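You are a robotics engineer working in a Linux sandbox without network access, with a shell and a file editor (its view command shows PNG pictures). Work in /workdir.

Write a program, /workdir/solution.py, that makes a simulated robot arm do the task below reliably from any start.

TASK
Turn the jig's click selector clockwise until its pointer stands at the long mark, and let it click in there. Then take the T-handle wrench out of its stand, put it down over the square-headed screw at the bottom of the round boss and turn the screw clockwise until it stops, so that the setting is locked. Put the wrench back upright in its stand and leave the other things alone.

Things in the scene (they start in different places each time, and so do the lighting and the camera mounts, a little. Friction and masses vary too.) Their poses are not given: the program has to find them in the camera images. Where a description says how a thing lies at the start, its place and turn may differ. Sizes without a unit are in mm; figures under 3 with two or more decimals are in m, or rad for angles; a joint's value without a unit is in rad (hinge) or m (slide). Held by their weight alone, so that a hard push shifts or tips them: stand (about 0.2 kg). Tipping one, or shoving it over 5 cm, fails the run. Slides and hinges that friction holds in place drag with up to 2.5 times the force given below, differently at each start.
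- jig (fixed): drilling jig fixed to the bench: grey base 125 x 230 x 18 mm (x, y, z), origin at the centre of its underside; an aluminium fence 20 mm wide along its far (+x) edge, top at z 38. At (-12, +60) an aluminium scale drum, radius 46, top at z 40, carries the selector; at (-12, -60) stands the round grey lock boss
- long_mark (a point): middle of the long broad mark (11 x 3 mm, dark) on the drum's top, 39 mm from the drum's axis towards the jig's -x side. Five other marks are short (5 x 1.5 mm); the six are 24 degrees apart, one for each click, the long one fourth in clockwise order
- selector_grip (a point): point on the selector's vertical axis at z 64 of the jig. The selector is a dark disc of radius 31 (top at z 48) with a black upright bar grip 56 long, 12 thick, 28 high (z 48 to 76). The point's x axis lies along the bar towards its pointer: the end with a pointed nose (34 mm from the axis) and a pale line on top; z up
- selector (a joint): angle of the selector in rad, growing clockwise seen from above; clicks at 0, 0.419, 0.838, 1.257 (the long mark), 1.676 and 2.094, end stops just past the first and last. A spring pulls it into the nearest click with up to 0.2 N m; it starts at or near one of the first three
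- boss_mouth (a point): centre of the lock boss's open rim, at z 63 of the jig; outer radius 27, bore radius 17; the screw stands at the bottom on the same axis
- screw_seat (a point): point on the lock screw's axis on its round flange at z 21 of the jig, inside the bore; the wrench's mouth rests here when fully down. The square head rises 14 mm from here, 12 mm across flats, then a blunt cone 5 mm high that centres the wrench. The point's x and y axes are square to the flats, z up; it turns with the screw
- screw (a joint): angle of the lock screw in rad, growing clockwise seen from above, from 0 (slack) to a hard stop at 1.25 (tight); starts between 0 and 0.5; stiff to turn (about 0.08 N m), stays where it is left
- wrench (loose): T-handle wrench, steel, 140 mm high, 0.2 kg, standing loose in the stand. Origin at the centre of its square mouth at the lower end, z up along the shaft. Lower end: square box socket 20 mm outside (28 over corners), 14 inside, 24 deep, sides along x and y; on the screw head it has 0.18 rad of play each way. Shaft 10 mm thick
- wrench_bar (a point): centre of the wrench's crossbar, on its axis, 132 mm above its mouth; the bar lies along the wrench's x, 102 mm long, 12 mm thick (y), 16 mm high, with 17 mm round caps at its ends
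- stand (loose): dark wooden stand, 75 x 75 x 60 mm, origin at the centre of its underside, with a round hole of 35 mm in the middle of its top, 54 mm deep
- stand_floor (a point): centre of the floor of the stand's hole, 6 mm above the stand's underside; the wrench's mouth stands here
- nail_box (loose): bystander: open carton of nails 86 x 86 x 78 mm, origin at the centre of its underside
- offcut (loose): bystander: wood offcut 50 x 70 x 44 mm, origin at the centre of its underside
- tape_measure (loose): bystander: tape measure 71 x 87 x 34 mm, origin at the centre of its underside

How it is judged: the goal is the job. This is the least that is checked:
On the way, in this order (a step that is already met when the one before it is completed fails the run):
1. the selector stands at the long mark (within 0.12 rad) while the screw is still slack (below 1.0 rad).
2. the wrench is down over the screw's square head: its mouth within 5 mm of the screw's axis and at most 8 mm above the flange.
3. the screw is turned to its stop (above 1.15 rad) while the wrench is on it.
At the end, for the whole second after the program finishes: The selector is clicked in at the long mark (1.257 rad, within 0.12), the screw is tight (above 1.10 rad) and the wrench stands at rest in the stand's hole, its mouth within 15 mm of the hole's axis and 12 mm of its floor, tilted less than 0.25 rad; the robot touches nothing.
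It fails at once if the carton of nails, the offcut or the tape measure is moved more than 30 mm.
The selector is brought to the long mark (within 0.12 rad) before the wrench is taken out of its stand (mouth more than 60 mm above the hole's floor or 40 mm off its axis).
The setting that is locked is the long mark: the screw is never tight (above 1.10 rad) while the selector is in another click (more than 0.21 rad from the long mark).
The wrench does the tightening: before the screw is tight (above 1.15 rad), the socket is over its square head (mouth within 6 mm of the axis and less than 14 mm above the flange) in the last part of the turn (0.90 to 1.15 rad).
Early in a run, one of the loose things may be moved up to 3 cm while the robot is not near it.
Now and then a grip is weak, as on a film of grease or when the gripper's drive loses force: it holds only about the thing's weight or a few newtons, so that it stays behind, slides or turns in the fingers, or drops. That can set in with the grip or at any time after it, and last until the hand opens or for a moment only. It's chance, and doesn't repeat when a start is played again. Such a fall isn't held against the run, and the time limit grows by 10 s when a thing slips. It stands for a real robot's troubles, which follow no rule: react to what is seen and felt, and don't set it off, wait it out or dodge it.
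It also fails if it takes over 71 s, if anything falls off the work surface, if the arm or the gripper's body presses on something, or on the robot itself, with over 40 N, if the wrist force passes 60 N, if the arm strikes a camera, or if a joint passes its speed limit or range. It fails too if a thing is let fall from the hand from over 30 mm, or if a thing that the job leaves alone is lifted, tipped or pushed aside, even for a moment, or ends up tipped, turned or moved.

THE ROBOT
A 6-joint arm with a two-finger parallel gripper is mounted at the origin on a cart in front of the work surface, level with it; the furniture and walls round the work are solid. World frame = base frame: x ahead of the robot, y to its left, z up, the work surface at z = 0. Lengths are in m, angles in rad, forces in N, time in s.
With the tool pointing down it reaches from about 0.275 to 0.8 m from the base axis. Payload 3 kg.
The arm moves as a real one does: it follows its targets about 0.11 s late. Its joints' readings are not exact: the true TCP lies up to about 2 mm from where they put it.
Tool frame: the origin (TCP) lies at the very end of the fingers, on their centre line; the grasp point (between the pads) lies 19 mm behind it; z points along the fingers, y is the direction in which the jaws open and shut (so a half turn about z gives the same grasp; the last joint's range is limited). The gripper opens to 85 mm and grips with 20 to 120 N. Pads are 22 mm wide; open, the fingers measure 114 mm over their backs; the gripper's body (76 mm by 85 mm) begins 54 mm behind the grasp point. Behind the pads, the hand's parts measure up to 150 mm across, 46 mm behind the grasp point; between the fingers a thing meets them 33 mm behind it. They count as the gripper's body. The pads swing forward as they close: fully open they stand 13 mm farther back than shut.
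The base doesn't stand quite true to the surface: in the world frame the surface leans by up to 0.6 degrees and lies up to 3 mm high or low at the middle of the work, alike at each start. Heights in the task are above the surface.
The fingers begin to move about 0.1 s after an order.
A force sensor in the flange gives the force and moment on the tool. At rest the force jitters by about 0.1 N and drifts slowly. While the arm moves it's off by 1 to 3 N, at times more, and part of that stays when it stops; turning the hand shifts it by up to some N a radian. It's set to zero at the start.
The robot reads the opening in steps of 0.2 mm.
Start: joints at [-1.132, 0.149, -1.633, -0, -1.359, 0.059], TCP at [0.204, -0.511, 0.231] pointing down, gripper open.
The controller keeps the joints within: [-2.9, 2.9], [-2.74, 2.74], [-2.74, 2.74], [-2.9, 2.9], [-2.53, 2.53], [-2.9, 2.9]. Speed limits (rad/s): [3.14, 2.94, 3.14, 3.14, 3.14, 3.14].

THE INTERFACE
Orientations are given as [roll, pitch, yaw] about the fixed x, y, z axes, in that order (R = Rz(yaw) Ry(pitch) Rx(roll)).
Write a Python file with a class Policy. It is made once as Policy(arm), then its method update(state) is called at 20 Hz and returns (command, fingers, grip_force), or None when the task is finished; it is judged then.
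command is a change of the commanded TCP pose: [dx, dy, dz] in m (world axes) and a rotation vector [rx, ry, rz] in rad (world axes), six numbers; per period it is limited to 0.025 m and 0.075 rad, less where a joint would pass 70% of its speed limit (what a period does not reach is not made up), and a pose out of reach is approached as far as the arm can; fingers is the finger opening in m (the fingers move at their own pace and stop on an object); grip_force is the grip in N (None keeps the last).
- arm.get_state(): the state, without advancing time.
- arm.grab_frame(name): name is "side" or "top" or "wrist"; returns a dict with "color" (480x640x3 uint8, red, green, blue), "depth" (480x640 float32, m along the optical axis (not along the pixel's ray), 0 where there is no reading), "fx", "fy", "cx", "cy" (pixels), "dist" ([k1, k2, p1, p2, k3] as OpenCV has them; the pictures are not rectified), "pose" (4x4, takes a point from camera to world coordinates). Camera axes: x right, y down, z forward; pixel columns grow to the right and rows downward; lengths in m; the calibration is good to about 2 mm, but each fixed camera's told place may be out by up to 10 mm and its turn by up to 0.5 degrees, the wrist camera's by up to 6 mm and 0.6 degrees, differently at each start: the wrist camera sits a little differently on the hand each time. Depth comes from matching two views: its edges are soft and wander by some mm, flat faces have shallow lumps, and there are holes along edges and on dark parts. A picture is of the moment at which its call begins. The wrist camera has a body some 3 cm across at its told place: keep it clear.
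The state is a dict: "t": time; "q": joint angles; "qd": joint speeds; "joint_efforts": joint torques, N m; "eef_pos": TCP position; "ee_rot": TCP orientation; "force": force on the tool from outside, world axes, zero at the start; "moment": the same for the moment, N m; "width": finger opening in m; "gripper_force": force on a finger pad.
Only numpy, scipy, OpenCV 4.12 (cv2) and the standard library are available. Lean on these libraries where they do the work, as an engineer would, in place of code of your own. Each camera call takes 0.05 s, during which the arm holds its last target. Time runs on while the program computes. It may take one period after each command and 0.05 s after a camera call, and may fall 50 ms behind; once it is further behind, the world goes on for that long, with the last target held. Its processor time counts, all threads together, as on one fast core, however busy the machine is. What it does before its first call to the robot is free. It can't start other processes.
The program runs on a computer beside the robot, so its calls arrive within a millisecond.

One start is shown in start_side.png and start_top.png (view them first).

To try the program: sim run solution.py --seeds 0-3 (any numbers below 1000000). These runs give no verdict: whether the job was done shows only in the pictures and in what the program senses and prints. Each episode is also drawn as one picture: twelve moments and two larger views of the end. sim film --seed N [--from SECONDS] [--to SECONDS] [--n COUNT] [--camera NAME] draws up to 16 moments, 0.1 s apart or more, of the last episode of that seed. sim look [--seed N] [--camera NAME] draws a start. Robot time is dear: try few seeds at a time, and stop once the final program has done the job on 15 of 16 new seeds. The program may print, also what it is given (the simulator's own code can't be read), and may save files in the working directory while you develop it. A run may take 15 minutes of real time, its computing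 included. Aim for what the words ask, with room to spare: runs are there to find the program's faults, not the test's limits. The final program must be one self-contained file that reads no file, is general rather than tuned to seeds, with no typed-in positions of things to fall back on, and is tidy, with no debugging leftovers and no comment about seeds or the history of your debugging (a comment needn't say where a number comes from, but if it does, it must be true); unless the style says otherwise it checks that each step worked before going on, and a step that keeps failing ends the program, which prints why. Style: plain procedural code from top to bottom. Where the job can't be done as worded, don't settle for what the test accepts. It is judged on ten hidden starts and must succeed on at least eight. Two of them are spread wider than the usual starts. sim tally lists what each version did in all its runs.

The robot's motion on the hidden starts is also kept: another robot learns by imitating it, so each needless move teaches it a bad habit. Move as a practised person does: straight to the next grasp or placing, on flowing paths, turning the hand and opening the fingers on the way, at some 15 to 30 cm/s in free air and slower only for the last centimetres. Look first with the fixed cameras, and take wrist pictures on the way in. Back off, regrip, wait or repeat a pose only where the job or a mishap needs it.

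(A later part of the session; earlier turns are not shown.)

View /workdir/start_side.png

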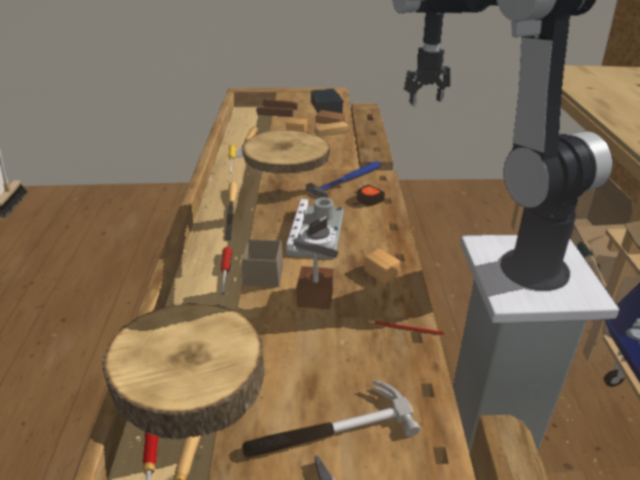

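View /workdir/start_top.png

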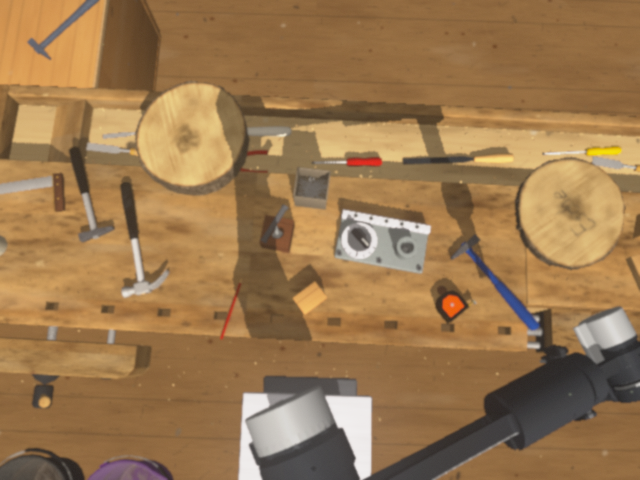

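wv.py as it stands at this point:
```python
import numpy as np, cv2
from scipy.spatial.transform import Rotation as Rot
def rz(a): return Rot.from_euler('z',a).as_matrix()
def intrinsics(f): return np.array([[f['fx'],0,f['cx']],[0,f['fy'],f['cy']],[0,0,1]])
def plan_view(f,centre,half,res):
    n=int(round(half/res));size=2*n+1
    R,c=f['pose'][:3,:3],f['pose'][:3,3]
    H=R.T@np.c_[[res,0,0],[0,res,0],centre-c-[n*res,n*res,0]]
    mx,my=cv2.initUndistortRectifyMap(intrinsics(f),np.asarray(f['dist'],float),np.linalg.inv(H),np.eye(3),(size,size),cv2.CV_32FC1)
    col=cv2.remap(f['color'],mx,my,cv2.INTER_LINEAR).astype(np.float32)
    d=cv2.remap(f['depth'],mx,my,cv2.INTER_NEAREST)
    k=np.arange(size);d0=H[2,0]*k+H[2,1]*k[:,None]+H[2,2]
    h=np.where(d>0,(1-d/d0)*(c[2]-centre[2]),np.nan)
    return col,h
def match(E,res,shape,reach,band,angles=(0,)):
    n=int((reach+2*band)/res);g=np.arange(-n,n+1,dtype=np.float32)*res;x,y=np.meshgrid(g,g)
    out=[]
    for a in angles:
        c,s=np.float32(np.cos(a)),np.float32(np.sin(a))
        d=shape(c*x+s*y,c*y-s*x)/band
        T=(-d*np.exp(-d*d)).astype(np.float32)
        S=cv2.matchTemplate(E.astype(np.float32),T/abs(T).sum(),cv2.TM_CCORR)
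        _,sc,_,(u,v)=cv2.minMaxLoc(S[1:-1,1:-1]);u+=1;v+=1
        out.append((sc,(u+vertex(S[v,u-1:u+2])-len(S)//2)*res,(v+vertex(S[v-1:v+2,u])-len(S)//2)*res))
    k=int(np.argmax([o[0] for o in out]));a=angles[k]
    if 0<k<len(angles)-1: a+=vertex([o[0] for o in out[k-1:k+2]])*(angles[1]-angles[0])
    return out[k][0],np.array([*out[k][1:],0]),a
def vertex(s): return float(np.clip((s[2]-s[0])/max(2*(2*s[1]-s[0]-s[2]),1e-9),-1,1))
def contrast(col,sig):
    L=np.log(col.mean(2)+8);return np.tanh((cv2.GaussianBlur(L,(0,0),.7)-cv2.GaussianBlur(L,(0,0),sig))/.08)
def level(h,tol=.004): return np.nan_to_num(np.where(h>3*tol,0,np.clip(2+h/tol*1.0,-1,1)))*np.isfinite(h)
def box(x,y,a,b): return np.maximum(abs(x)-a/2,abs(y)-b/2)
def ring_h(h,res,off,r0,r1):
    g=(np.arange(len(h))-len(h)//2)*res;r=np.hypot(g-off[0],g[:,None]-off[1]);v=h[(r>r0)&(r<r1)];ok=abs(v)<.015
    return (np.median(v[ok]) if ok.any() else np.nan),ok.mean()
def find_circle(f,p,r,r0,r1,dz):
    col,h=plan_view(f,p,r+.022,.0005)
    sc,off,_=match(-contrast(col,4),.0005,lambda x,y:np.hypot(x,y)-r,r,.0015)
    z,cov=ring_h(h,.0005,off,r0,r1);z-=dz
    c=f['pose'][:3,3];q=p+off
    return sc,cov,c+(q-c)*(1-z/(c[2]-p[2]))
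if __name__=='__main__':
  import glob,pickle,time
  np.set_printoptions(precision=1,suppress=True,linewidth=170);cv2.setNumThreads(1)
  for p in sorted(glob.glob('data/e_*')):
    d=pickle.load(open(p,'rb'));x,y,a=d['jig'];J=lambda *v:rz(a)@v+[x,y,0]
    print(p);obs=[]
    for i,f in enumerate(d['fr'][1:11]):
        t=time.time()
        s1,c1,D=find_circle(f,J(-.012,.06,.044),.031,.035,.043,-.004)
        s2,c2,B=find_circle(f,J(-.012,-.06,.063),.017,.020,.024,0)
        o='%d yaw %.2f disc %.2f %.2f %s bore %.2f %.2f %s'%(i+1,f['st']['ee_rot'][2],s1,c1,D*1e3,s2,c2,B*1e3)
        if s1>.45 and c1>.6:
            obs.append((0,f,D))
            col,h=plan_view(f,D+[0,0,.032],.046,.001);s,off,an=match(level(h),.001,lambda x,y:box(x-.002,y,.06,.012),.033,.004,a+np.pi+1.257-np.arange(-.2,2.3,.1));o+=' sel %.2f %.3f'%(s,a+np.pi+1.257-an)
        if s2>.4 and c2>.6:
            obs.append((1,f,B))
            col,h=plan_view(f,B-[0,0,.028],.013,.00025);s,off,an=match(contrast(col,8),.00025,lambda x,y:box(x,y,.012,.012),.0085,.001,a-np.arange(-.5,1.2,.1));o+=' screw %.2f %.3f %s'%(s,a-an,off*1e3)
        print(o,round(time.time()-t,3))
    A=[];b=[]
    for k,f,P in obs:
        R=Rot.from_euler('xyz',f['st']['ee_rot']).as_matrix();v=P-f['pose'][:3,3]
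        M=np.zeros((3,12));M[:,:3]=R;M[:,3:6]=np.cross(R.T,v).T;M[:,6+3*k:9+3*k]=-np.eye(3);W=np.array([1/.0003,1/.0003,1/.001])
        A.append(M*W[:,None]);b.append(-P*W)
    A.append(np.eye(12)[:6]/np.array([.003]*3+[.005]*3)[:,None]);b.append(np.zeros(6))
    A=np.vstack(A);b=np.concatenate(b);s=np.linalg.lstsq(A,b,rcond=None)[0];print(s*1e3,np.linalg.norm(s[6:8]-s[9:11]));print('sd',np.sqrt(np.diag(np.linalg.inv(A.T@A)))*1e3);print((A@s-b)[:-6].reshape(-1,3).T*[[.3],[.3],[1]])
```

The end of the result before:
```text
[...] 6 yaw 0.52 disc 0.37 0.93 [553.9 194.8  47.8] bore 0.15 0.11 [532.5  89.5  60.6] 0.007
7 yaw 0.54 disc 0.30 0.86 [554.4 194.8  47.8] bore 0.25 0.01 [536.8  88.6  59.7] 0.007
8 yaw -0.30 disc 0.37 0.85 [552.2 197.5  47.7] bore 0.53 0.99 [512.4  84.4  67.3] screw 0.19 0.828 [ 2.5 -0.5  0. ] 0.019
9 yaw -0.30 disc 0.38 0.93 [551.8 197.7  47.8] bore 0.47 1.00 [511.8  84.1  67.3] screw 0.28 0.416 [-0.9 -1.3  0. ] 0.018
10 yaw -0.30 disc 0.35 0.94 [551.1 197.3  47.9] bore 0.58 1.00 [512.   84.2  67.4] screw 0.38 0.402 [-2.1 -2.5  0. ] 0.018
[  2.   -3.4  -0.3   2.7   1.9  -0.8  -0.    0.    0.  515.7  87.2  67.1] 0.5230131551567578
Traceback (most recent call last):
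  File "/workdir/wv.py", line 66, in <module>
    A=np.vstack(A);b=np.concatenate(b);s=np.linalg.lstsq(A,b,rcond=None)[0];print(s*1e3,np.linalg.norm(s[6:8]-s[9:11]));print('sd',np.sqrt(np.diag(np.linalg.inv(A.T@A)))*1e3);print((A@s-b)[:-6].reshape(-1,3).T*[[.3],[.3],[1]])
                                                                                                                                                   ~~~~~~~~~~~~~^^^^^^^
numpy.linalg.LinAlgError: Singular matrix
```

```bash
cd /workdir; cat > z2.py <<'E'
from wv import *
import glob,pickle
np.set_printoptions(precision=2,suppress=True,linewidth=170)
cal=[[2,3.1,.1,-2.6,.8,1.5],[1.1,-2.2,.1,-4.3,3.8,1.9],[2.,-3.4,-.3,2.7,1.9,-.8]]
rows=[];r2=[]
for p,c in zip(sorted(glob.glob('data/e_*')),cal):
    d=pickle.load(open(p,'rb'));x,y,a=d['jig'];J=lambda *v:rz(a)@v+[x,y,0];c=np.array(c)/1e3
    row=[]
    for i in (0,3,7):
        f=dict(d['fr'][i]);T=np.eye(4);T[:3,:3]=Rot.from_euler('xyz',f['st']['ee_rot']).as_matrix();T[:3,3]=f['st']['eef_pos'];H=np.linalg.inv(T)@f['pose']
        H[:3,3]+=c[:3];H[:3,:3]=Rot.from_rotvec(c[3:]).as_matrix()@H[:3,:3]
        Q=np.eye(4);Q[:3,:3]=[[0,1,0],[0,0,1],[1,0,0]];f['pose']=Q@H
        col,h=plan_view(f,np.array([0,0,.011]),.06,.0002);im=np.uint8(np.clip(col[...,::-1]*1.5,0,255))[50:350].copy()
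        w=f['st']['width']/2/.0002
        for u in (300-w,300+w): cv2.line(im,(int(u),0),(int(u),299),(0,255,0))
        cv2.line(im,(0,250),(600,250),(0,255,0));row.append(im)
    rows.append(np.hstack(row));row=[]
    for i in (3,5,6,7,9,10):
        col,h=plan_view(d['fr'][i],J(-.012,.06,.048),.06,.0004);row.append(np.uint8(col[...,::-1])[:300,:300])
    r2.append(np.hstack(row))
cv2.imwrite('v.png',np.vstack([np.vstack(rows)[:,:1800],np.vstack(r2)]))
E
python3 z2.py
```

View /workdir/v.png

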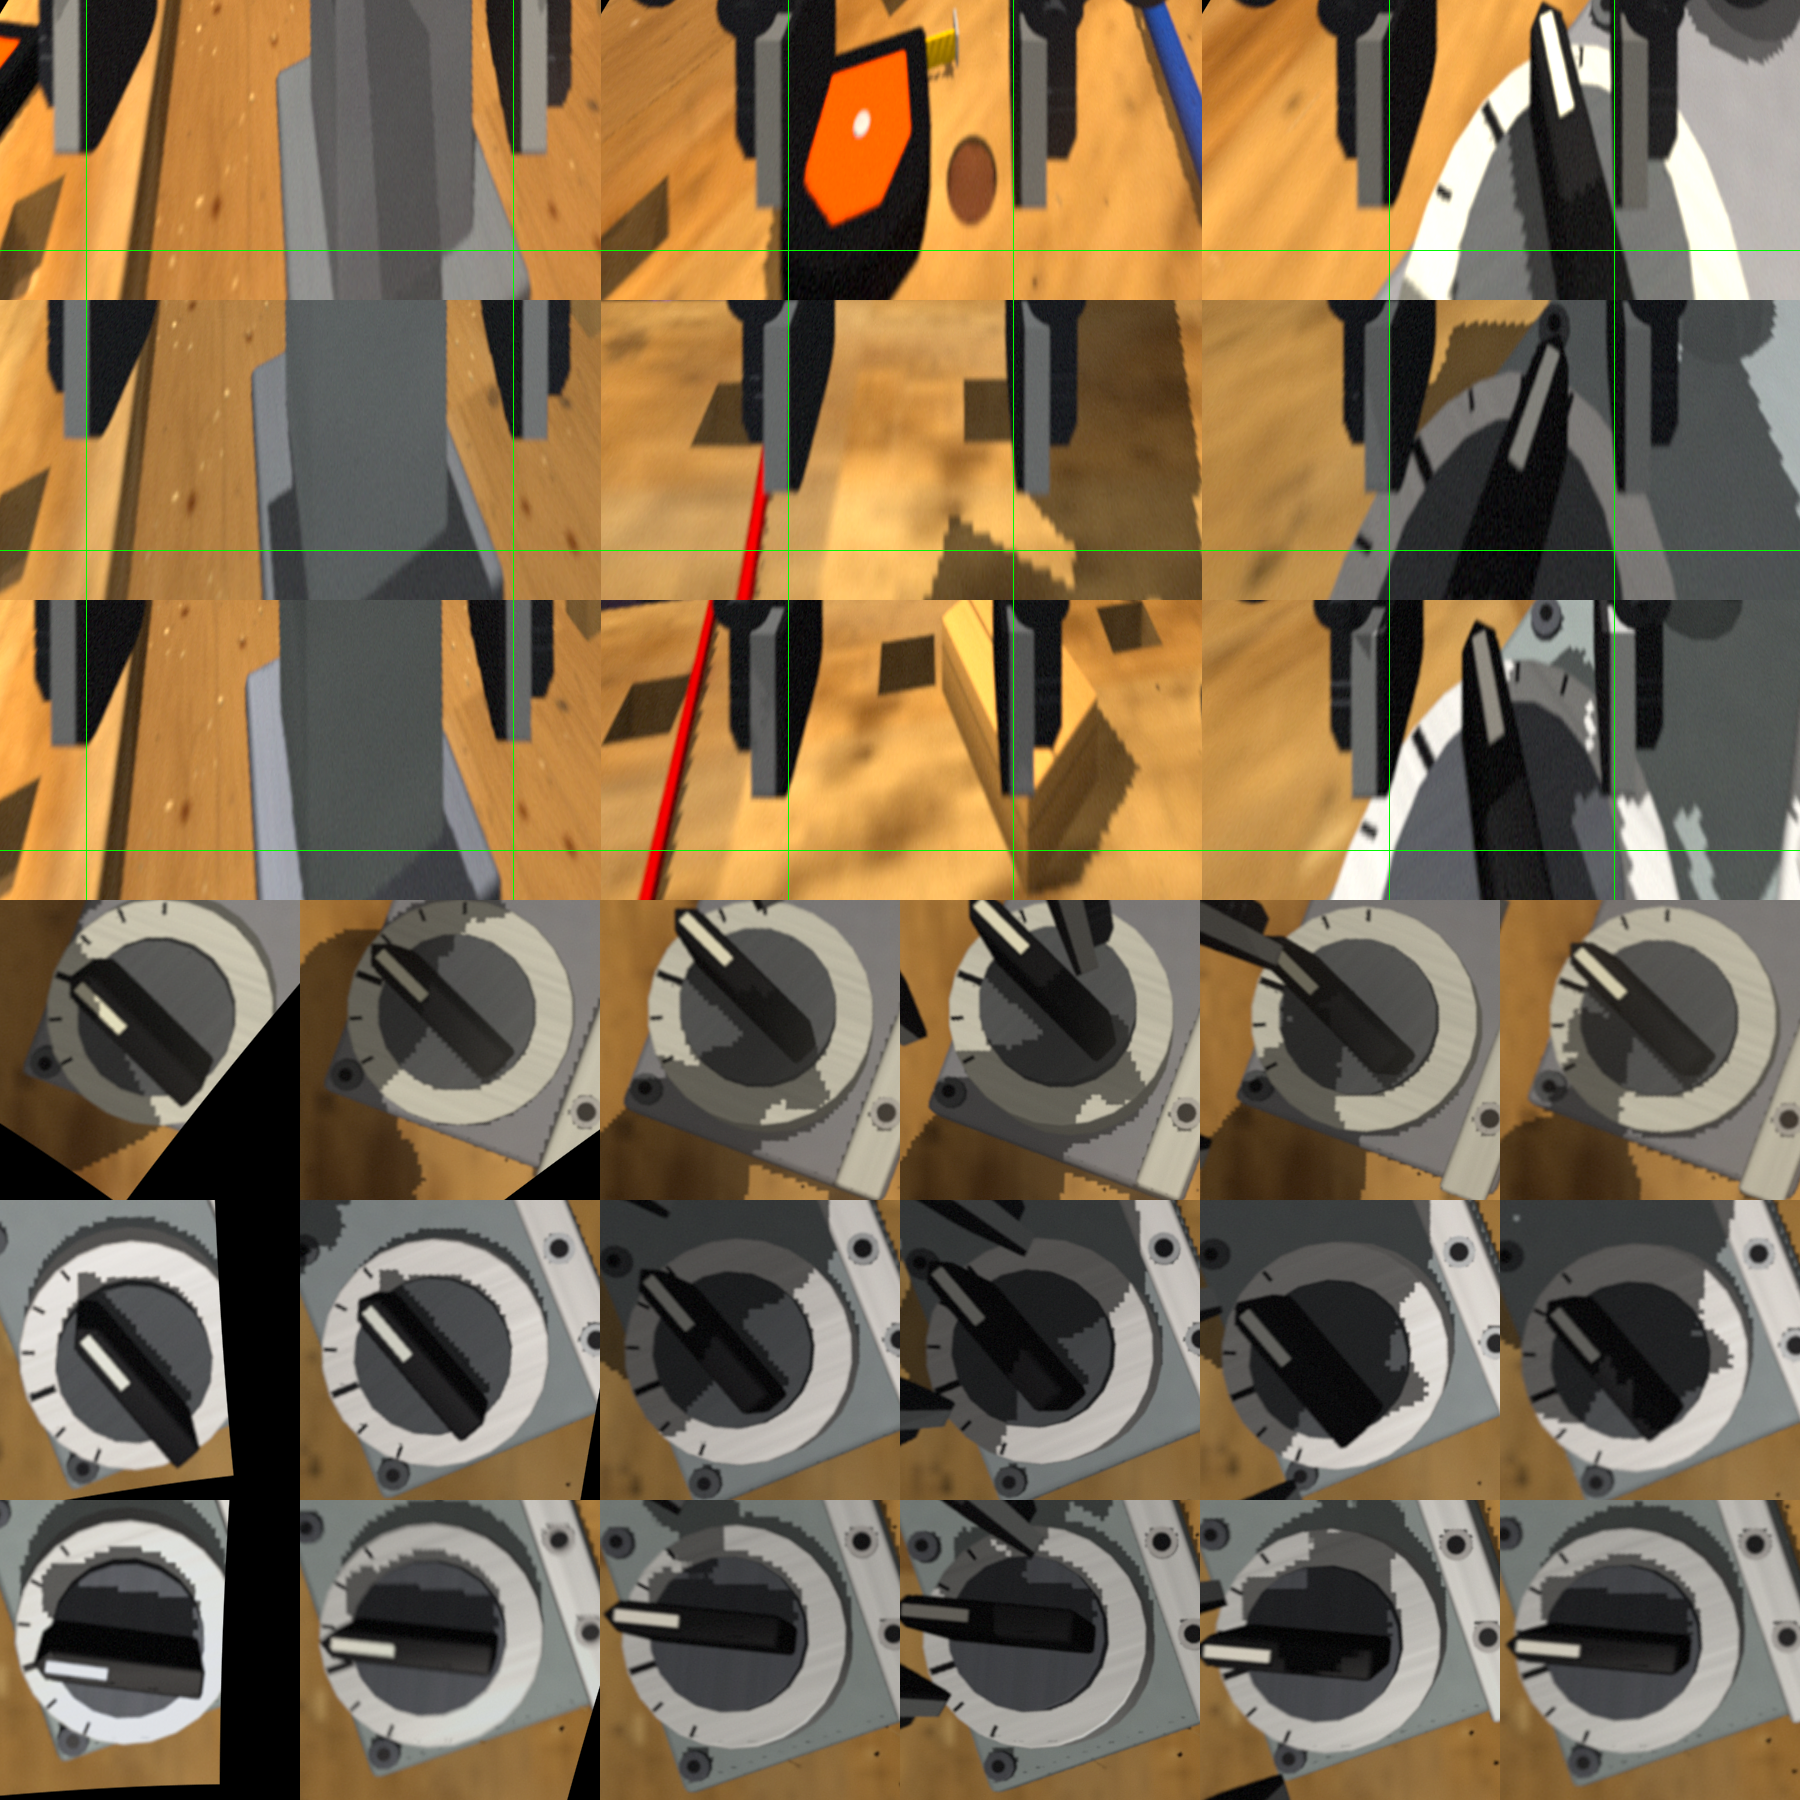

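```bash
cd /workdir; cat > solution.py <<'E'
"""Set the jig's selector to the long mark, lock it with the wrench, put the wrench back."""
from types import SimpleNamespace

import cv2
import numpy as np
from scipy.spatial.transform import Rotation

cv2.setNumThreads(1)

# Shapes, from the task's description (m, rad).
DRUM = np.array([-0.012, 0.060, 0.040])
BOSS = np.array([-0.012, -0.060, 0.063])
CLICK, LONG_MARK, SCREW_STOP, PLAY = 0.419, 1.257, 1.25, 0.18
BORE_DEPTH, HOLE_DEPTH = 0.042, 0.054
BAR_HEIGHT = 0.132
PAD_CENTRE = 0.019
UP = np.array([0.0, 0.0, 1.0])

# The patch of bench that is searched, and the cell size of its height map.
AREA_MIN, AREA_MAX, CELL = np.array([0.25, -0.55]), np.array([0.85, 0.55]), 0.005

# Motion.
HALF_PERIOD = 0.025
BLEND = np.hanning(20)[1:-1] / np.hanning(20).sum()
FAST, MEDIUM, TURN_RATE = 0.27, 0.15, 1.25
YAW_RANGE = 2.75
OPEN, GRIP = 0.045, 80.0
CARRY_HEIGHT = 0.100


class Failure(Exception):
    """A step kept failing."""


# ---------------------------------------------------------------- geometry

def rot_z(angle):
    return Rotation.from_euler("z", angle).as_matrix()


def heading(angle):
    return np.array([np.cos(angle), np.sin(angle), 0.0])


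def nearest(angle, period, to):
    """The one of angle + k * period that is nearest to `to`."""
    return angle + period * np.round((to - angle) / period)


def pose(position, yaw, tilt=(0.0, 0.0)):
    """A hand pose: position, unwrapped yaw, and tilt from straight down about world x and y."""
    return np.r_[position, yaw, tilt]


def attitude(p):
    return Rotation.from_rotvec([p[4], p[5], 0.0]) * Rotation.from_euler("xyz", [np.pi, 0.0, p[3]])


def tool_frame(state):
    frame = np.eye(4)
    frame[:3, :3] = Rotation.from_euler("xyz", state["ee_rot"]).as_matrix()
    frame[:3, 3] = state["eef_pos"]
    return frame


def limit(vector, length):
    return vector * min(1.0, length / max(np.linalg.norm(vector), 1e-12))


def excess(vector, threshold):
    """The part of a vector that lies beyond a dead band."""
    return vector - limit(vector, threshold)


def box(x, y, length, width):
    """Signed distance to a rectangle."""
    return np.maximum(abs(x) - length / 2, abs(y) - width / 2)


# ---------------------------------------------------------------- pictures

def intrinsics(frame):
    return np.array([[frame["fx"], 0, frame["cx"]], [0, frame["fy"], frame["cy"]], [0, 0, 1]])


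def point_cloud(frame, step=1):
    v, u = np.array(np.nonzero(frame["depth"][::step, ::step])) * step
    rays = cv2.undistortPoints(np.c_[u, v].astype(np.float32)[:, None], intrinsics(frame),
                               np.asarray(frame["dist"], float))[:, 0]
    points = np.c_[rays, np.ones(len(rays))] * frame["depth"][v, u, None]
    return points @ frame["pose"][:3, :3].T + frame["pose"][:3, 3], frame["color"][v, u]


def plan_view(frame, centre, reach, cell):
    """Resample a picture on the level plane through `centre`: colour, and height above that plane."""
    n = round(reach / cell)
    eye = frame["pose"][:3, 3]
    to_camera = frame["pose"][:3, :3].T @ np.c_[[cell, 0, 0], [0, cell, 0], centre - eye - [n * cell, n * cell, 0]]
    maps = cv2.initUndistortRectifyMap(intrinsics(frame), np.asarray(frame["dist"], float), np.linalg.inv(to_camera),
                                       np.eye(3), (2 * n + 1, 2 * n + 1), cv2.CV_32FC1)
    colour = cv2.remap(frame["color"], *maps, cv2.INTER_LINEAR).astype(np.float32)
    depth = cv2.remap(frame["depth"], *maps, cv2.INTER_NEAREST)
    k = np.arange(2 * n + 1)
    plane_depth = to_camera[2, 0] * k + to_camera[2, 1] * k[:, None] + to_camera[2, 2]
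    return colour, np.where(depth > 0, (1 - depth / plane_depth) * (eye[2] - centre[2]), np.nan)


def brighter(colour, sigma):
    """Evidence, from -1 to 1, that a pixel is brighter than its surroundings, in light or shadow."""
    light = np.log(colour.mean(2) + 8)
    return np.tanh((cv2.GaussianBlur(light, (0, 0), 0.7) - cv2.GaussianBlur(light, (0, 0), sigma)) / 0.08)


def level(height):
    """Evidence that a pixel lies on the plane (1) or below it (-1); 0 where hidden or unread."""
    return np.where(height < 0.012, np.clip(2 + height / 0.004, -1, 1), 0.0)


def vertex(scores):
    """Offset of the peak of the parabola through three scores."""
    return np.clip((scores[2] - scores[0]) / max(2 * (2 * scores[1] - scores[0] - scores[2]), 1e-9), -1, 1)


def match(evidence, cell, shape, reach, band, angles=(0.0,)):
    """Fit an outline, given as a signed distance, to a plan view: score, shift and angle."""
    n = int((reach + 2 * band) / cell)
    x, y = np.meshgrid(*2 * [np.arange(-n, n + 1, dtype=np.float32) * cell])
    scores, shifts = [], []
    for angle in angles:
        c, s = np.float32([np.cos(angle), np.sin(angle)])
        distance = shape(c * x + s * y, c * y - s * x) / band
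        template = np.float32(-distance * np.exp(-distance ** 2))
        response = cv2.matchTemplate(np.float32(evidence), template / abs(template).sum(), cv2.TM_CCORR)
        _, score, _, (u, v) = cv2.minMaxLoc(response[1:-1, 1:-1])
        peak = np.array([u + vertex(response[v + 1, u:u + 3]), v + vertex(response[v:v + 3, u + 1])])
        scores.append(score)
        shifts.append(np.r_[(peak + 1 - len(response) // 2) * cell, 0.0])
    best = int(np.argmax(scores))
    angle = angles[best]
    if 0 < best < len(angles) - 1:
        angle += vertex(scores[best - 1:best + 2]) * (angles[1] - angles[0])
    return scores[best], shifts[best], angle


def lift_to(frame, point, rise):
    """Slide a point along its line of sight until it is `rise` higher."""
    eye = frame["pose"][:3, 3]
    return eye + (point - eye) * (1 - rise / (eye[2] - point[2]))


# ---------------------------------------------------------------- top camera

def survey(frame):
    """Points over the bench, with heights counted from its surface, and their colours."""
    points, colours = point_cloud(frame)
    inside = np.all((points[:, :2] > AREA_MIN) & (points[:, :2] < AREA_MAX), 1) & (abs(points[:, 2] - 0.08) < 0.12)
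    points, colours = points[inside], colours[inside]
    low = points[abs(points[:, 2]) < 0.03][::15]
    design = np.c_[low[:, :2], np.ones(len(low))]
    plane = np.array([0.0, 0.0, np.median(low[:, 2])])
    for tolerance in (0.010, 0.006, 0.004):
        flat = abs(design @ plane - low[:, 2]) < tolerance
        plane = np.linalg.lstsq(design[flat], low[flat, 2], rcond=None)[0]
    points[:, 2] -= points[:, :2] @ plane[:2] + plane[2]
    return points, colours


def cell_means(points, values):
    """Average values over the cells of the bench map."""
    shape = np.round((AREA_MAX - AREA_MIN) / CELL).astype(int) + 1
    cells = np.ravel_multi_index(np.round((points[:, :2] - AREA_MIN) / CELL).astype(int).T, shape)
    count = np.maximum(np.bincount(cells, minlength=shape.prod()), 1)
    return np.float32(np.bincount(cells, values, shape.prod()) / count).reshape(shape)


def jig_relief(x, y):
    height = np.where(box(x, y, 0.125, 0.230) < 0, np.where(x > 0.0425, 0.038, 0.018), 0.0)
    for centre, radius, top in ((DRUM, 0.046, 0.040), (DRUM, 0.031, 0.056), (BOSS, 0.027, 0.050)):
        height[np.hypot(x - centre[0], y - centre[1]) < radius] = top
    return height


def find_jig(points, colours):
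    """Rough position and yaw of the jig from its relief and its grey colour, or None."""
    grey = cv2.cvtColor(colours[None], cv2.COLOR_RGB2HSV)[0, :, 1] < 60
    scene = np.dstack([cell_means(points, np.clip(points[:, 2], 0, 0.07)), cell_means(points, 0.02 * grey)])
    x, y = np.mgrid[-28:29, -28:29] * CELL

    def fit(yaw):
        relief = jig_relief(np.cos(yaw) * x + np.sin(yaw) * y, np.cos(yaw) * y - np.sin(yaw) * x)
        template = cv2.GaussianBlur(np.float32(np.dstack([relief, 0.02 * (relief > 0)])), (0, 0), 0.8)
        _, score, _, (j, i) = cv2.minMaxLoc(cv2.matchTemplate(scene, template, cv2.TM_CCOEFF_NORMED))
        return score, i, j, yaw

    rough = max(fit(yaw) for yaw in np.arange(-np.pi, np.pi, np.pi / 12))[3]
    score, i, j, yaw = max(fit(rough + d) for d in np.linspace(-0.12, 0.12, 7))
    return (np.r_[AREA_MIN + (np.array([i, j]) + 28) * CELL, 0.0], yaw) if score > 0.65 else None


def find_standing_bar(points, hand):
    """Rough centre and yaw of the upright wrench's crossbar, or None."""
    high = points[(abs(points[:, 2] - 0.137) < 0.028) & (np.linalg.norm(points[:, :2] - hand[:2], axis=1) > 0.15)]
    cells = np.round((high[:, :2] - AREA_MIN) / CELL).astype(int)
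    count, labels = cv2.connectedComponents(cv2.dilate(np.uint8(cell_means(high, high[:, 2]) > 0), np.ones((5, 5))))
    for blob in sorted((high[labels[tuple(cells.T)] == k, :2] for k in range(1, count)), key=len, reverse=True):
        if len(blob) >= 10:
            axes = np.linalg.svd(blob - blob.mean(0), full_matrices=False)[2]
            length, width = np.ptp(blob @ axes.T, axis=0)
            if 0.04 < length < 0.13 and width < 0.04:
                return np.r_[blob.mean(0), 0.138], np.arctan2(axes[0, 1], axes[0, 0])
    return None


# ---------------------------------------------------------------- wrist camera

def find_ring(frame, guess, shape, inner, outer):
    """Centre of a bright, flat ring near `guess`, or None."""
    cell, centre = 0.0005, guess
    for search in (0.022, 0.008):
        colour, height = plan_view(frame, centre, outer + search, cell)
        score, shift, _ = match(brighter(colour, 4), cell, shape, outer, 0.0015)
        k = (np.arange(len(height)) - len(height) // 2) * cell
        radius = np.hypot(k - shift[0], k[:, None] - shift[1])
        heights = height[(radius > inner + 0.003) & (radius < outer - 0.003)]
        if np.mean(abs(heights) < 0.012) < 0.7:
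            return None
        rise = np.median(heights[abs(heights) < 0.012])
        centre = lift_to(frame, centre + shift, rise)
        if abs(rise) < 0.002:
            break
    print("   ring %.3f score %.2f cover %.2f" % (outer, score, np.mean(abs(heights - rise) < 0.003)), centre.round(4))
    return centre if score > 0.3 and np.mean(abs(heights - rise) < 0.003) > 0.65 else None


def find_drum(frame, guess):
    """The drum's top shows as a pale ring, whose inner edge the raised disc hides on the far side."""
    hidden = guess - lift_to(frame, guess, 0.008)

    def shape(x, y):
        radius = np.hypot(x, y)
        return np.maximum(radius - 0.046, 0.031 - np.minimum(radius, np.hypot(x - hidden[0], y - hidden[1])))

    return find_ring(frame, guess, shape, 0.031, 0.046)


def find_boss(frame, guess):
    return find_ring(frame, guess, lambda x, y: 0.017 - np.hypot(x, y), 0.017, 0.027)


def read_selector(frame, drum, jig_yaw):
    """The selector's angle, or None."""
    _, height = plan_view(frame, drum + 0.036 * UP, 0.046, 0.001)
    zero = jig_yaw + np.pi + LONG_MARK
    score, _, yaw = match(level(height), 0.001, lambda x, y: box(x - 0.002, y, 0.060, 0.012), 0.033, 0.004,
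                          zero - np.arange(-0.2, 2.35, 0.1))
    print("   selector %.2f %.3f" % (score, zero - yaw))
    return zero - yaw if score > 0.5 else None


def read_screw(frame, boss, jig_yaw):
    """Score and angle of the screw's bright square head."""
    colour, _ = plan_view(frame, boss - 0.028 * UP, 0.0125, 0.00025)
    score, _, yaw = match(brighter(colour, 8), 0.00025, lambda x, y: box(x, y, 0.012, 0.012), 0.0085, 0.001,
                          jig_yaw - np.arange(-0.2, 0.75, 0.1))
    print("   screw %.2f %.3f" % (score, jig_yaw - yaw))
    return score, jig_yaw - yaw


def find_flat_top(frame, guess, shape, reach, angles):
    """Centre and yaw of a level top face of known outline within 45 mm of `guess`, or None."""
    centre = guess
    for cell, search in ((0.002, 0.045), (0.001, 0.005)):
        _, height = plan_view(frame, centre, reach + 0.008 + search, cell)
        near = height[abs(height) < 0.012]
        if len(near) < 50:
            return None
        rise = np.percentile(near, 65)
        score, shift, yaw = match(level(height - rise), cell, shape, reach, 0.004, angles)
        centre = lift_to(frame, centre + shift, rise)
        angles = yaw + np.linspace(-0.08, 0.08, 5)
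    print("   top %.3f score %.2f yaw %.3f" % (reach, score, yaw), centre.round(4))
    return (centre, yaw) if score > 0.45 else None


def find_bar(frame, guess, yaw):
    found = find_flat_top(frame, guess + 0.008 * UP, lambda x, y: box(x, y, 0.102, 0.012), 0.052,
                          yaw + np.linspace(-0.6, 0.6, 13))
    return found and (found[0] - 0.008 * UP, found[1])


def find_hole(frame, guess):
    found = find_flat_top(frame, guess, lambda x, y: np.maximum(box(x, y, 0.075, 0.075), 0.0175 - np.hypot(x, y)),
                          0.054, np.arange(12) * np.pi / 24)
    return found and found[0]


def calibrate(bot):
    """Solve for the camera's mounting error and the drum's and boss's places from all sightings."""
    spread = np.r_[[0.003] * 3, [0.005] * 3, [0.05] * 6]
    rows, values = [np.diag(1 / spread)], [np.r_[np.zeros(6), bot.drum, bot.boss] / spread]
    weight = 1 / np.array([0.0003, 0.0003, 0.001])
    for column, tool, seen in bot.sightings:
        ray = tool[:3, :3] @ bot.told_mount[:3, :3] @ seen
        row = np.zeros((3, 12))
        row[:, :3] = -tool[:3, :3]
        row[:, 3:6] = np.cross(ray, tool[:3, :3].T).T
        row[:, column:column + 3] = np.eye(3)
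        rows.append(row * weight[:, None])
        values.append(((tool @ bot.told_mount)[:3, 3] + ray) * weight)
    solution = np.linalg.lstsq(np.vstack(rows), np.concatenate(values), rcond=None)[0]
    bot.mount_shift, bot.mount_turn, bot.drum, bot.boss = solution.reshape(4, 3)
    print("   calib", (solution * 1000).round(1), "res", abs(np.vstack(rows) @ solution - np.concatenate(values))[12:].max().round(1))
    if len({column for column, _, _ in bot.sightings}) == 2:
        across = bot.drum - bot.boss
        bot.jig_yaw = nearest(np.arctan2(-across[0], across[1]), 2 * np.pi, bot.jig_yaw)


# ---------------------------------------------------------------- motion
# A lead point runs along straight lines; the hand follows a moving average of it, which rounds every corner.

def tick(bot, halves=2):
    """Advance the lead point and send one command."""
    for _ in range(halves + bot.owed):
        gap = bot.goal - bot.trail[-1]
        time_left = max(np.linalg.norm(gap[:3]) / bot.speed, np.linalg.norm(gap[3:]) / bot.turn_rate, HALF_PERIOD)
        bot.trail = np.vstack([bot.trail[1:], bot.trail[-1] + gap * HALF_PERIOD / time_left])
    bot.owed = 0
    wanted = BLEND @ bot.trail
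    step = np.r_[limit(wanted[:3] - bot.sent[:3], 0.0245), limit(wanted[3:] - bot.sent[3:], 0.073)]
    turn = (attitude(bot.sent + step) * attitude(bot.sent).inv()).as_rotvec()
    bot.sent = bot.sent + step
    yield np.r_[step[:3], turn], bot.fingers, GRIP


def aim(bot, goal, speed=FAST, turn_rate=TURN_RATE):
    bot.goal, bot.speed, bot.turn_rate = np.array(goal), speed, turn_rate


def lead_arrived(bot):
    return np.allclose(bot.trail[-1], bot.goal, atol=1e-6)


def glide(bot, goal, speed=FAST, turn_rate=TURN_RATE):
    """Run the lead point to a goal. The hand is still under way on return, so the next move blends in."""
    aim(bot, goal, speed, turn_rate)
    while not lead_arrived(bot):
        yield from tick(bot)


def carry_on(bot, seconds):
    for _ in range(round(seconds / (2 * HALF_PERIOD))):
        yield from tick(bot)


def arrive(bot, within=0.001):
    """Carry on until the hand has caught up with its goal."""
    for _ in range(100):
        if np.linalg.norm(bot.state["eef_pos"] - bot.goal[:3]) < within and abs(bot.sent - bot.goal)[3:].max() < 0.01:
            return
        yield from tick(bot)


def nudge(bot, shift, yaw=0.0):
    """Displace the whole motion at once, without smoothing."""
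    bot.trail = bot.trail + pose(shift, yaw)
    bot.goal = bot.goal + pose(shift, yaw)


def halt(bot):
    bot.trail = np.tile(bot.sent, (len(BLEND), 1))
    bot.goal = bot.sent.copy()


def snapshot(bot):
    """Take a wrist picture on the move; longer steps before and after it bridge the camera's pause."""
    yield from tick(bot, 3)
    bot.owed = 1
    frame = dict(bot.arm.grab_frame("wrist"))
    frame["tool"] = frame["pose"] @ np.linalg.inv(bot.told_mount)
    return corrected(bot, frame)


def corrected(bot, frame):
    mount = bot.told_mount.copy()
    mount[:3, :3] = Rotation.from_rotvec(bot.mount_turn).as_matrix() @ mount[:3, :3]
    mount[:3, 3] += bot.mount_shift
    frame["pose"] = frame["tool"] @ mount
    return frame


def close_fingers(bot):
    """Close on a bar; True if something of a bar's thickness is held."""
    bot.fingers = 0.0
    for _ in range(30):
        yield from tick(bot)
        if bot.state["gripper_force"] > 0.6 * GRIP:
            break
    return 0.008 < bot.state["width"] < 0.016


def open_fingers(bot):
    bot.fingers = OPEN
    for _ in range(30):
        yield from tick(bot)
        if bot.state["width"] > 0.018:
            break


# ---------------------------------------------------------------- the job

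def look_at_jig(bot):
    """Take a wrist picture and update all that it shows of the jig."""
    frame = yield from snapshot(bot)
    drum, boss = find_drum(frame, bot.drum), find_boss(frame, bot.boss)
    for column, point in ((6, drum), (9, boss)):
        if point is not None:
            bot.sightings.append((column, frame["tool"], np.linalg.solve(frame["pose"], np.r_[point, 1.0])[:3]))
    if bot.sightings:
        calibrate(bot)
    if drum is not None:
        bot.selector = read_selector(frame, drum, bot.jig_yaw)
    if boss is not None:
        bot.screw = max(bot.screw, read_screw(frame, boss, bot.jig_yaw))


def set_selector(bot):
    bearing = np.arctan2(bot.drum[1], bot.drum[0])
    flip = nearest(0.0, np.pi, bearing - bot.jig_yaw - 0.4)

    def grip_pose(height, angle):
        return pose(bot.drum + height * UP, bot.jig_yaw + flip + LONG_MARK - angle)

    # The way in curves past the boss, so that the camera sees down its bore.
    yaw = grip_pose(0.0, 2 * CLICK)[3]
    yield from glide(bot, pose(bot.boss - 0.06 * heading(yaw) + 0.135 * UP, yaw))
    for pause in (0.05, 0.15, 0.15):
        aim(bot, grip_pose(0.085, 2 * CLICK if bot.selector is None else bot.selector), 0.2)
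        yield from carry_on(bot, pause)
        yield from look_at_jig(bot)
    yield from glide(bot, grip_pose(0.075, bot.selector), 0.2)
    yield from look_at_jig(bot)
    yield from glide(bot, grip_pose(0.013, bot.selector), MEDIUM)
    yield from arrive(bot, 0.006)
    yield from close_fingers(bot)
    aim(bot, grip_pose(0.013, LONG_MARK), MEDIUM, 1.0)
    rest = bot.state["force"]
    while abs(bot.sent[3] - bot.goal[3]) > 0.002:
        nudge(bot, limit(0.00003 * excess((bot.state["force"] - rest) * [1, 1, 0], 3.0), 0.0005))
        yield from tick(bot)
    yield from open_fingers(bot)
    yield from glide(bot, grip_pose(0.15, LONG_MARK))
    yield from look_at_jig(bot)


def take_wrench(bot):
    yaw = nearest(bot.bar_yaw, np.pi, bot.sent[3])
    yield from glide(bot, pose(bot.bar + 0.075 * UP, yaw))
    yield from carry_on(bot, 0.2)
    frame = yield from snapshot(bot)
    bot.bar, yaw = find_bar(frame, bot.bar, yaw)
    bot.hole = find_hole(frame, bot.bar - 0.078 * UP)
    yield from glide(bot, pose(bot.bar + 0.035 * UP, yaw), MEDIUM)
    aim(bot, pose(bot.bar - PAD_CENTRE * UP, yaw), MEDIUM)
    yield from carry_on(bot, 0.1)
    frame = yield from snapshot(bot)
    bot.bar, yaw = find_bar(frame, bot.bar, yaw)
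    bot.hole = find_hole(frame, bot.bar - 0.078 * UP)
    yield from glide(bot, pose(bot.bar - PAD_CENTRE * UP, yaw), MEDIUM)
    yield from arrive(bot, 0.004)
    yield from close_fingers(bot)
    yield from glide(bot, bot.goal + pose(0.095 * UP, 0.0), 0.2)
    yield from snapshot(bot)


def tighten(bot):
    reach = BAR_HEIGHT - PAD_CENTRE
    yaw = nearest(bot.jig_yaw - bot.screw[1], np.pi / 2, max(bot.sent[3], -0.5))
    yield from glide(bot, pose(bot.boss + (0.037 + reach) * UP, yaw))
    yield from snapshot(bot)
    yield from carry_on(bot, 0.1)
    yield from snapshot(bot)
    yield from glide(bot, pose(bot.boss + (reach - 0.020) * UP, yaw), 0.12)
    yield from arrive(bot, 0.004)
    yield from snapshot(bot)
    rest = bot.state["force"]
    floor = bot.boss[2] - BORE_DEPTH + reach - 0.004
    halt(bot)
    for _ in range(100):
        force = bot.state["force"] - rest
        if bot.sent[2] < floor or force[2] > 12:
            break
        nudge(bot, limit(0.00003 * excess(force * [1, 1, 0], 2.0), 0.0005) - 0.0006 * UP)
        yield from tick(bot)
    print("   down", bot.state["eef_pos"][2] - floor - 0.004)
    nudge(bot, 0.002 * UP)
    yield from snapshot(bot)
    torque = bot.state["moment"][2]
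    aim(bot, bot.goal - pose(np.zeros(3), SCREW_STOP - bot.screw[1] + PLAY + 0.2), MEDIUM, 0.4)
    while not lead_arrived(bot) and bot.state["moment"][2] - torque < 0.5:
        nudge(bot, limit(0.00003 * excess((bot.state["force"] - rest) * [1, 1, 0], 3.0), 0.0005))
        yield from tick(bot)
    halt(bot)
    print("   turned to", bot.screw[1] + yaw - bot.sent[3] - PLAY)
    yield from glide(bot, bot.goal + pose(np.zeros(3), PLAY))
    yield from carry_on(bot, 0.2)
    yield from glide(bot, pose(bot.boss + (0.037 + reach) * UP, bot.goal[3]), MEDIUM)


def put_back(bot):
    reach = BAR_HEIGHT - PAD_CENTRE
    yaw = bot.goal[3]
    yield from glide(bot, pose(bot.hole + (0.04 + reach) * UP, yaw))
    yield from carry_on(bot, 0.1)
    frame = yield from snapshot(bot)
    find_hole(frame, bot.hole)
    yield from glide(bot, pose(bot.hole + (reach - HOLE_DEPTH + 0.005) * UP, yaw), 0.12)
    yield from arrive(bot, 0.002)
    rest = bot.state["force"]
    for _ in range(30):
        if bot.state["force"][2] - rest[2] > 3:
            break
        nudge(bot, -0.0005 * UP)
        yield from tick(bot)
    print("   down", bot.state["eef_pos"][2] - bot.hole[2] - reach + HOLE_DEPTH)
    yield from open_fingers(bot)
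    yield from glide(bot, bot.goal + pose(0.07 * UP, 0.0), MEDIUM)
    yield from arrive(bot, 0.003)
    frame = yield from snapshot(bot)
    find_bar(frame, bot.bar, yaw)


def job(bot):
    start = pose(bot.state["eef_pos"], bot.state["ee_rot"][2])
    bot.sent = start
    halt(bot)
    bot.told_mount = np.linalg.solve(tool_frame(bot.state), bot.arm.grab_frame("wrist")["pose"])
    points, colours = survey(bot.arm.grab_frame("top"))
    origin, bot.jig_yaw = find_jig(points, colours)
    bot.drum, bot.boss = origin + rot_z(bot.jig_yaw) @ DRUM, origin + rot_z(bot.jig_yaw) @ BOSS
    bot.bar, bot.bar_yaw = find_standing_bar(points, start)
    yield from set_selector(bot)
    yield from take_wrench(bot)
    yield from tighten(bot)
    yield from put_back(bot)


class Policy:
    def __init__(self, arm):
        self.bot = SimpleNamespace(arm=arm, fingers=OPEN, owed=0, sightings=[], selector=None, screw=(0.3, 0.25),
                                   mount_shift=np.zeros(3), mount_turn=np.zeros(3))
        self.steps = job(self.bot)

    def update(self, state):
        self.bot.state = state
        try:
            return next(self.steps, None)
        except Failure as reason:
            print("Stopped:", reason)
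            return None
E
cat > tail.py <<'E'

import pickle as _pk, traceback as _tb, builtins as _b
_P = Policy
_now = [0]
def print(*a): _b.print("%5.2f" % _now[0], *a)
class _Arm:
    def __init__(s, arm): s.arm = arm; s.fr = []
    def get_state(s): return s.arm.get_state()
    def grab_frame(s, n):
        f = s.arm.grab_frame(n); s.fr.append(dict(f, tag=n, st=s.st, cal=(s.bot.mount_shift, s.bot.mount_turn))); return f
class Policy(_P):
    def __init__(s, arm):
        s.a = _Arm(arm); super().__init__(s.a); s.log = []; s.a.bot = s.bot
    def update(s, st):
        s.a.st = st; _now[0] = st['t']
        try: r = super().update(st)
        except Exception: _b.print(_tb.format_exc()); r = None
        g = s.steps; names = []
        while g is not None and hasattr(g, 'gi_code'): names.append(g.gi_code.co_name); g = g.gi_yieldfrom
        s.log.append((st, s.bot.sent.copy(), names))
        if r is None:
            p = s.a.fr[0]['pose'] if s.a.fr[0]['tag'] == 'top' else s.a.fr[1]['pose']
            n = '/workdir/data/r_%d.pkl' % (abs(p[0, 3] * 1e7 + p[1, 3] * 1e6) % 10000)
            _b.print(n); _pk.dump(dict(fr=s.a.fr, log=s.log), open(n, 'wb'))
        return r
E
cat > dev.sh <<'E'
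cat solution.py tail.py $2 > dev.py; sim run dev.py --seeds $1
E
sh dev.sh 0-1
```

```text
seed 0: ran (22.69 s, 0.09 s of it while the program computed)
  peaks (forces smoothed over 0.04 s; joint_speed as a share of its limit): {'wrist_N': 30.05, 'joint_speed': 0.4}
  printed:
     2.79    ring 0.027 score 0.87 cover 0.98 [0.5005 0.1163 0.0698]
     2.79    calib [  0.   -0.    0.    0.    0.    0.  552.5 229.9  40.  500.5 116.3  69.8] res 0.0
     2.79    screw 0.61 0.341
     3.04    ring 0.027 score 0.76 cover 0.98 [0.5008 0.1158 0.0691]
     3.04    calib [ 1.400e+00 -6.000e-01 -0.000e+00 -3.000e-01  1.000e+00  2.200e+00
      5.525e+02  2.299e+02  4.000e+01  5.024e+02  1.165e+02  6.940e+01] res 0.5
     3.04    screw 0.63 0.336
     3.29    ring 0.046 score 0.75 cover 0.90 [0.5475 0.2275 0.0467]
     3.29    ring 0.027 score 0.53 cover 0.99 [0.5027 0.1162 0.0689]
     3.29    calib [  1.6  -0.7   0.   -1.3   1.4   4.3 548.  227.4  46.6 502.9 116.3  69.2] res 0.5
     3.29    selector 0.87 -0.012
     3.29    screw 0.73 0.361
     4.09    ring 0.046 score 0.62 cover 0.91 [0.5485 0.2264 0.0462]
     4.09    calib [  3.2  -1.1  -0.   -1.5   2.2   4.  549.8 227.6  46.4 504.7 116.6  69.2] res 0.5
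     4.09    selector 0.87 0.009
     7.64    ring 0.046 score 0.63 cover 0.90 [0.5492 0.2272 0.0461]
     7.64    ring 0.027 score 0.78 cover 0.99 [0.5045 0.1161 0.0684]
     7.64    calib [ 3.000e+00 -2.000e+00 -1.000e-01 -3.800e+00  5.000e-01  5.000e+00
      5.491e+02  2.279e+02  4.640e+01  5.041e+02  1.169e+02  6.920e+01] res 0.5
     7.64    selector 0.84 1.248
     7.64    screw 0.48 0.568
     8.94    top 0.052 score 0.66 yaw 0.294 [ 0.4862 -0.0383  0.1521]
     8.94    top 0.054 score 0.66 yaw 0.269 [ 0.4852 -0.0384  0.0664]
     9.39    top 0.052 score 0.83 yaw 0.299 [ 0.4863 -0.0395  0.1521]
     9.39    top 0.054 score 0.70 yaw 0.277 [ 0.4854 -0.0384  0.0666]
    13.64    down 0.014255491407089902
    16.89    turned to 1.3662473328546723
    18.44    top 0.054 score 0.79 yaw 0.271 [ 0.4819 -0.0378  0.0662]
    20.24    down 0.000301237937006614
    21.34    top 0.052 score 0.84 yaw -0.186 [ 0.4855 -0.0386  0.1523]
    /workdir/data/r_4135.pkl
seed 1: ran (25.56 s, 0.11 s of it while the program computed)
  peaks (forces smoothed over 0.04 s; joint_speed as a share of its limit): {'wrist_N': 27.96, 'joint_speed': 0.42}
  printed:
     1.91    ring 0.027 score 0.78 cover 0.85 [ 0.5343 -0.2434  0.0668]
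     1.91    calib [   0.    -0.     0.     0.     0.    -0.   488.6 -117.5   40.   534.3
     -243.3   66.8] res 0.0
     1.91    screw 0.67 0.128
     2.16    ring 0.046 score 0.50 cover 0.73 [ 0.4917 -0.1314  0.0452]
     2.16    ring 0.027 score 0.73 cover 0.99 [ 0.5343 -0.244   0.0668]
     2.16    calib [   1.5    1.2   -0.    -1.1    1.     0.6  494.1 -131.4   45.1  536.6
     -243.9   66.8] res 0.3
     2.16    selector 0.77 0.826
     2.16    screw 0.64 0.140
     2.41    ring 0.046 score 0.65 cover 0.93 [ 0.4938 -0.1316  0.0449]
     2.41    ring 0.027 score 0.81 cover 0.98 [ 0.5366 -0.2442  0.0666]
     2.41    calib [ 2.200e+00  1.300e+00 -0.000e+00 -2.000e+00  1.000e-01  2.000e-01
      4.945e+02 -1.315e+02  4.490e+01  5.372e+02 -2.440e+02  6.680e+01] res 0.4
     2.41    selector 0.90 0.828
     2.41    screw 0.73 0.151
     2.71    ring 0.046 score 0.59 cover 0.91 [ 0.4944 -0.132   0.0448]
     2.71    ring 0.027 score 0.76 cover 0.98 [ 0.5374 -0.2441  0.0668]
     2.71    calib [   2.6    1.    -0.    -3.6   -1.2    0.7  494.7 -131.7   44.8  537.4
     -244.1   66.9] res 1.0
     2.71    selector 0.90 0.851
     2.71    screw 0.46 0.122
     5.41    ring 0.046 score 0.67 cover 0.90 [ 0.4952 -0.1315  0.0448]
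     5.41    ring 0.027 score 0.76 cover 0.99 [ 0.5383 -0.2436  0.067 ]
     5.41    calib [ 2.100e+00  2.800e+00  0.000e+00 -3.000e+00  2.000e-01  1.900e+00
      4.957e+02 -1.329e+02  4.470e+01  5.383e+02 -2.453e+02  6.670e+01] res 1.0
     5.41    selector 0.89 1.244
     5.41    screw 0.39 0.130
     7.31    top 0.052 score 0.86 yaw -0.928 [0.5653 0.2745 0.1509]
     7.31    top 0.054 score 0.69 yaw 1.469 [0.5638 0.2756 0.0652]
     7.76    top 0.052 score 0.88 yaw -0.929 [0.5651 0.2749 0.1509]
     7.76    top 0.054 score 0.69 yaw 1.468 [0.5642 0.2755 0.0652]
    14.51    down 0.0006089527067782464
    18.31    turned to 1.3756710266638412
    21.31    top 0.054 score 0.38 yaw 1.484 [0.5618 0.2742 0.0655]
    23.11    down 0.0003405338997350474
    24.21    top 0.052 score 0.87 yaw -1.017 [0.5643 0.2765 0.151 ]
    /workdir/data/r_2498.pkl
seed 0 drawn, picture: /workdir/pics/film_11_0.png
seed 1 drawn, picture: /workdir/pics/film_11_1.png
2 run
```

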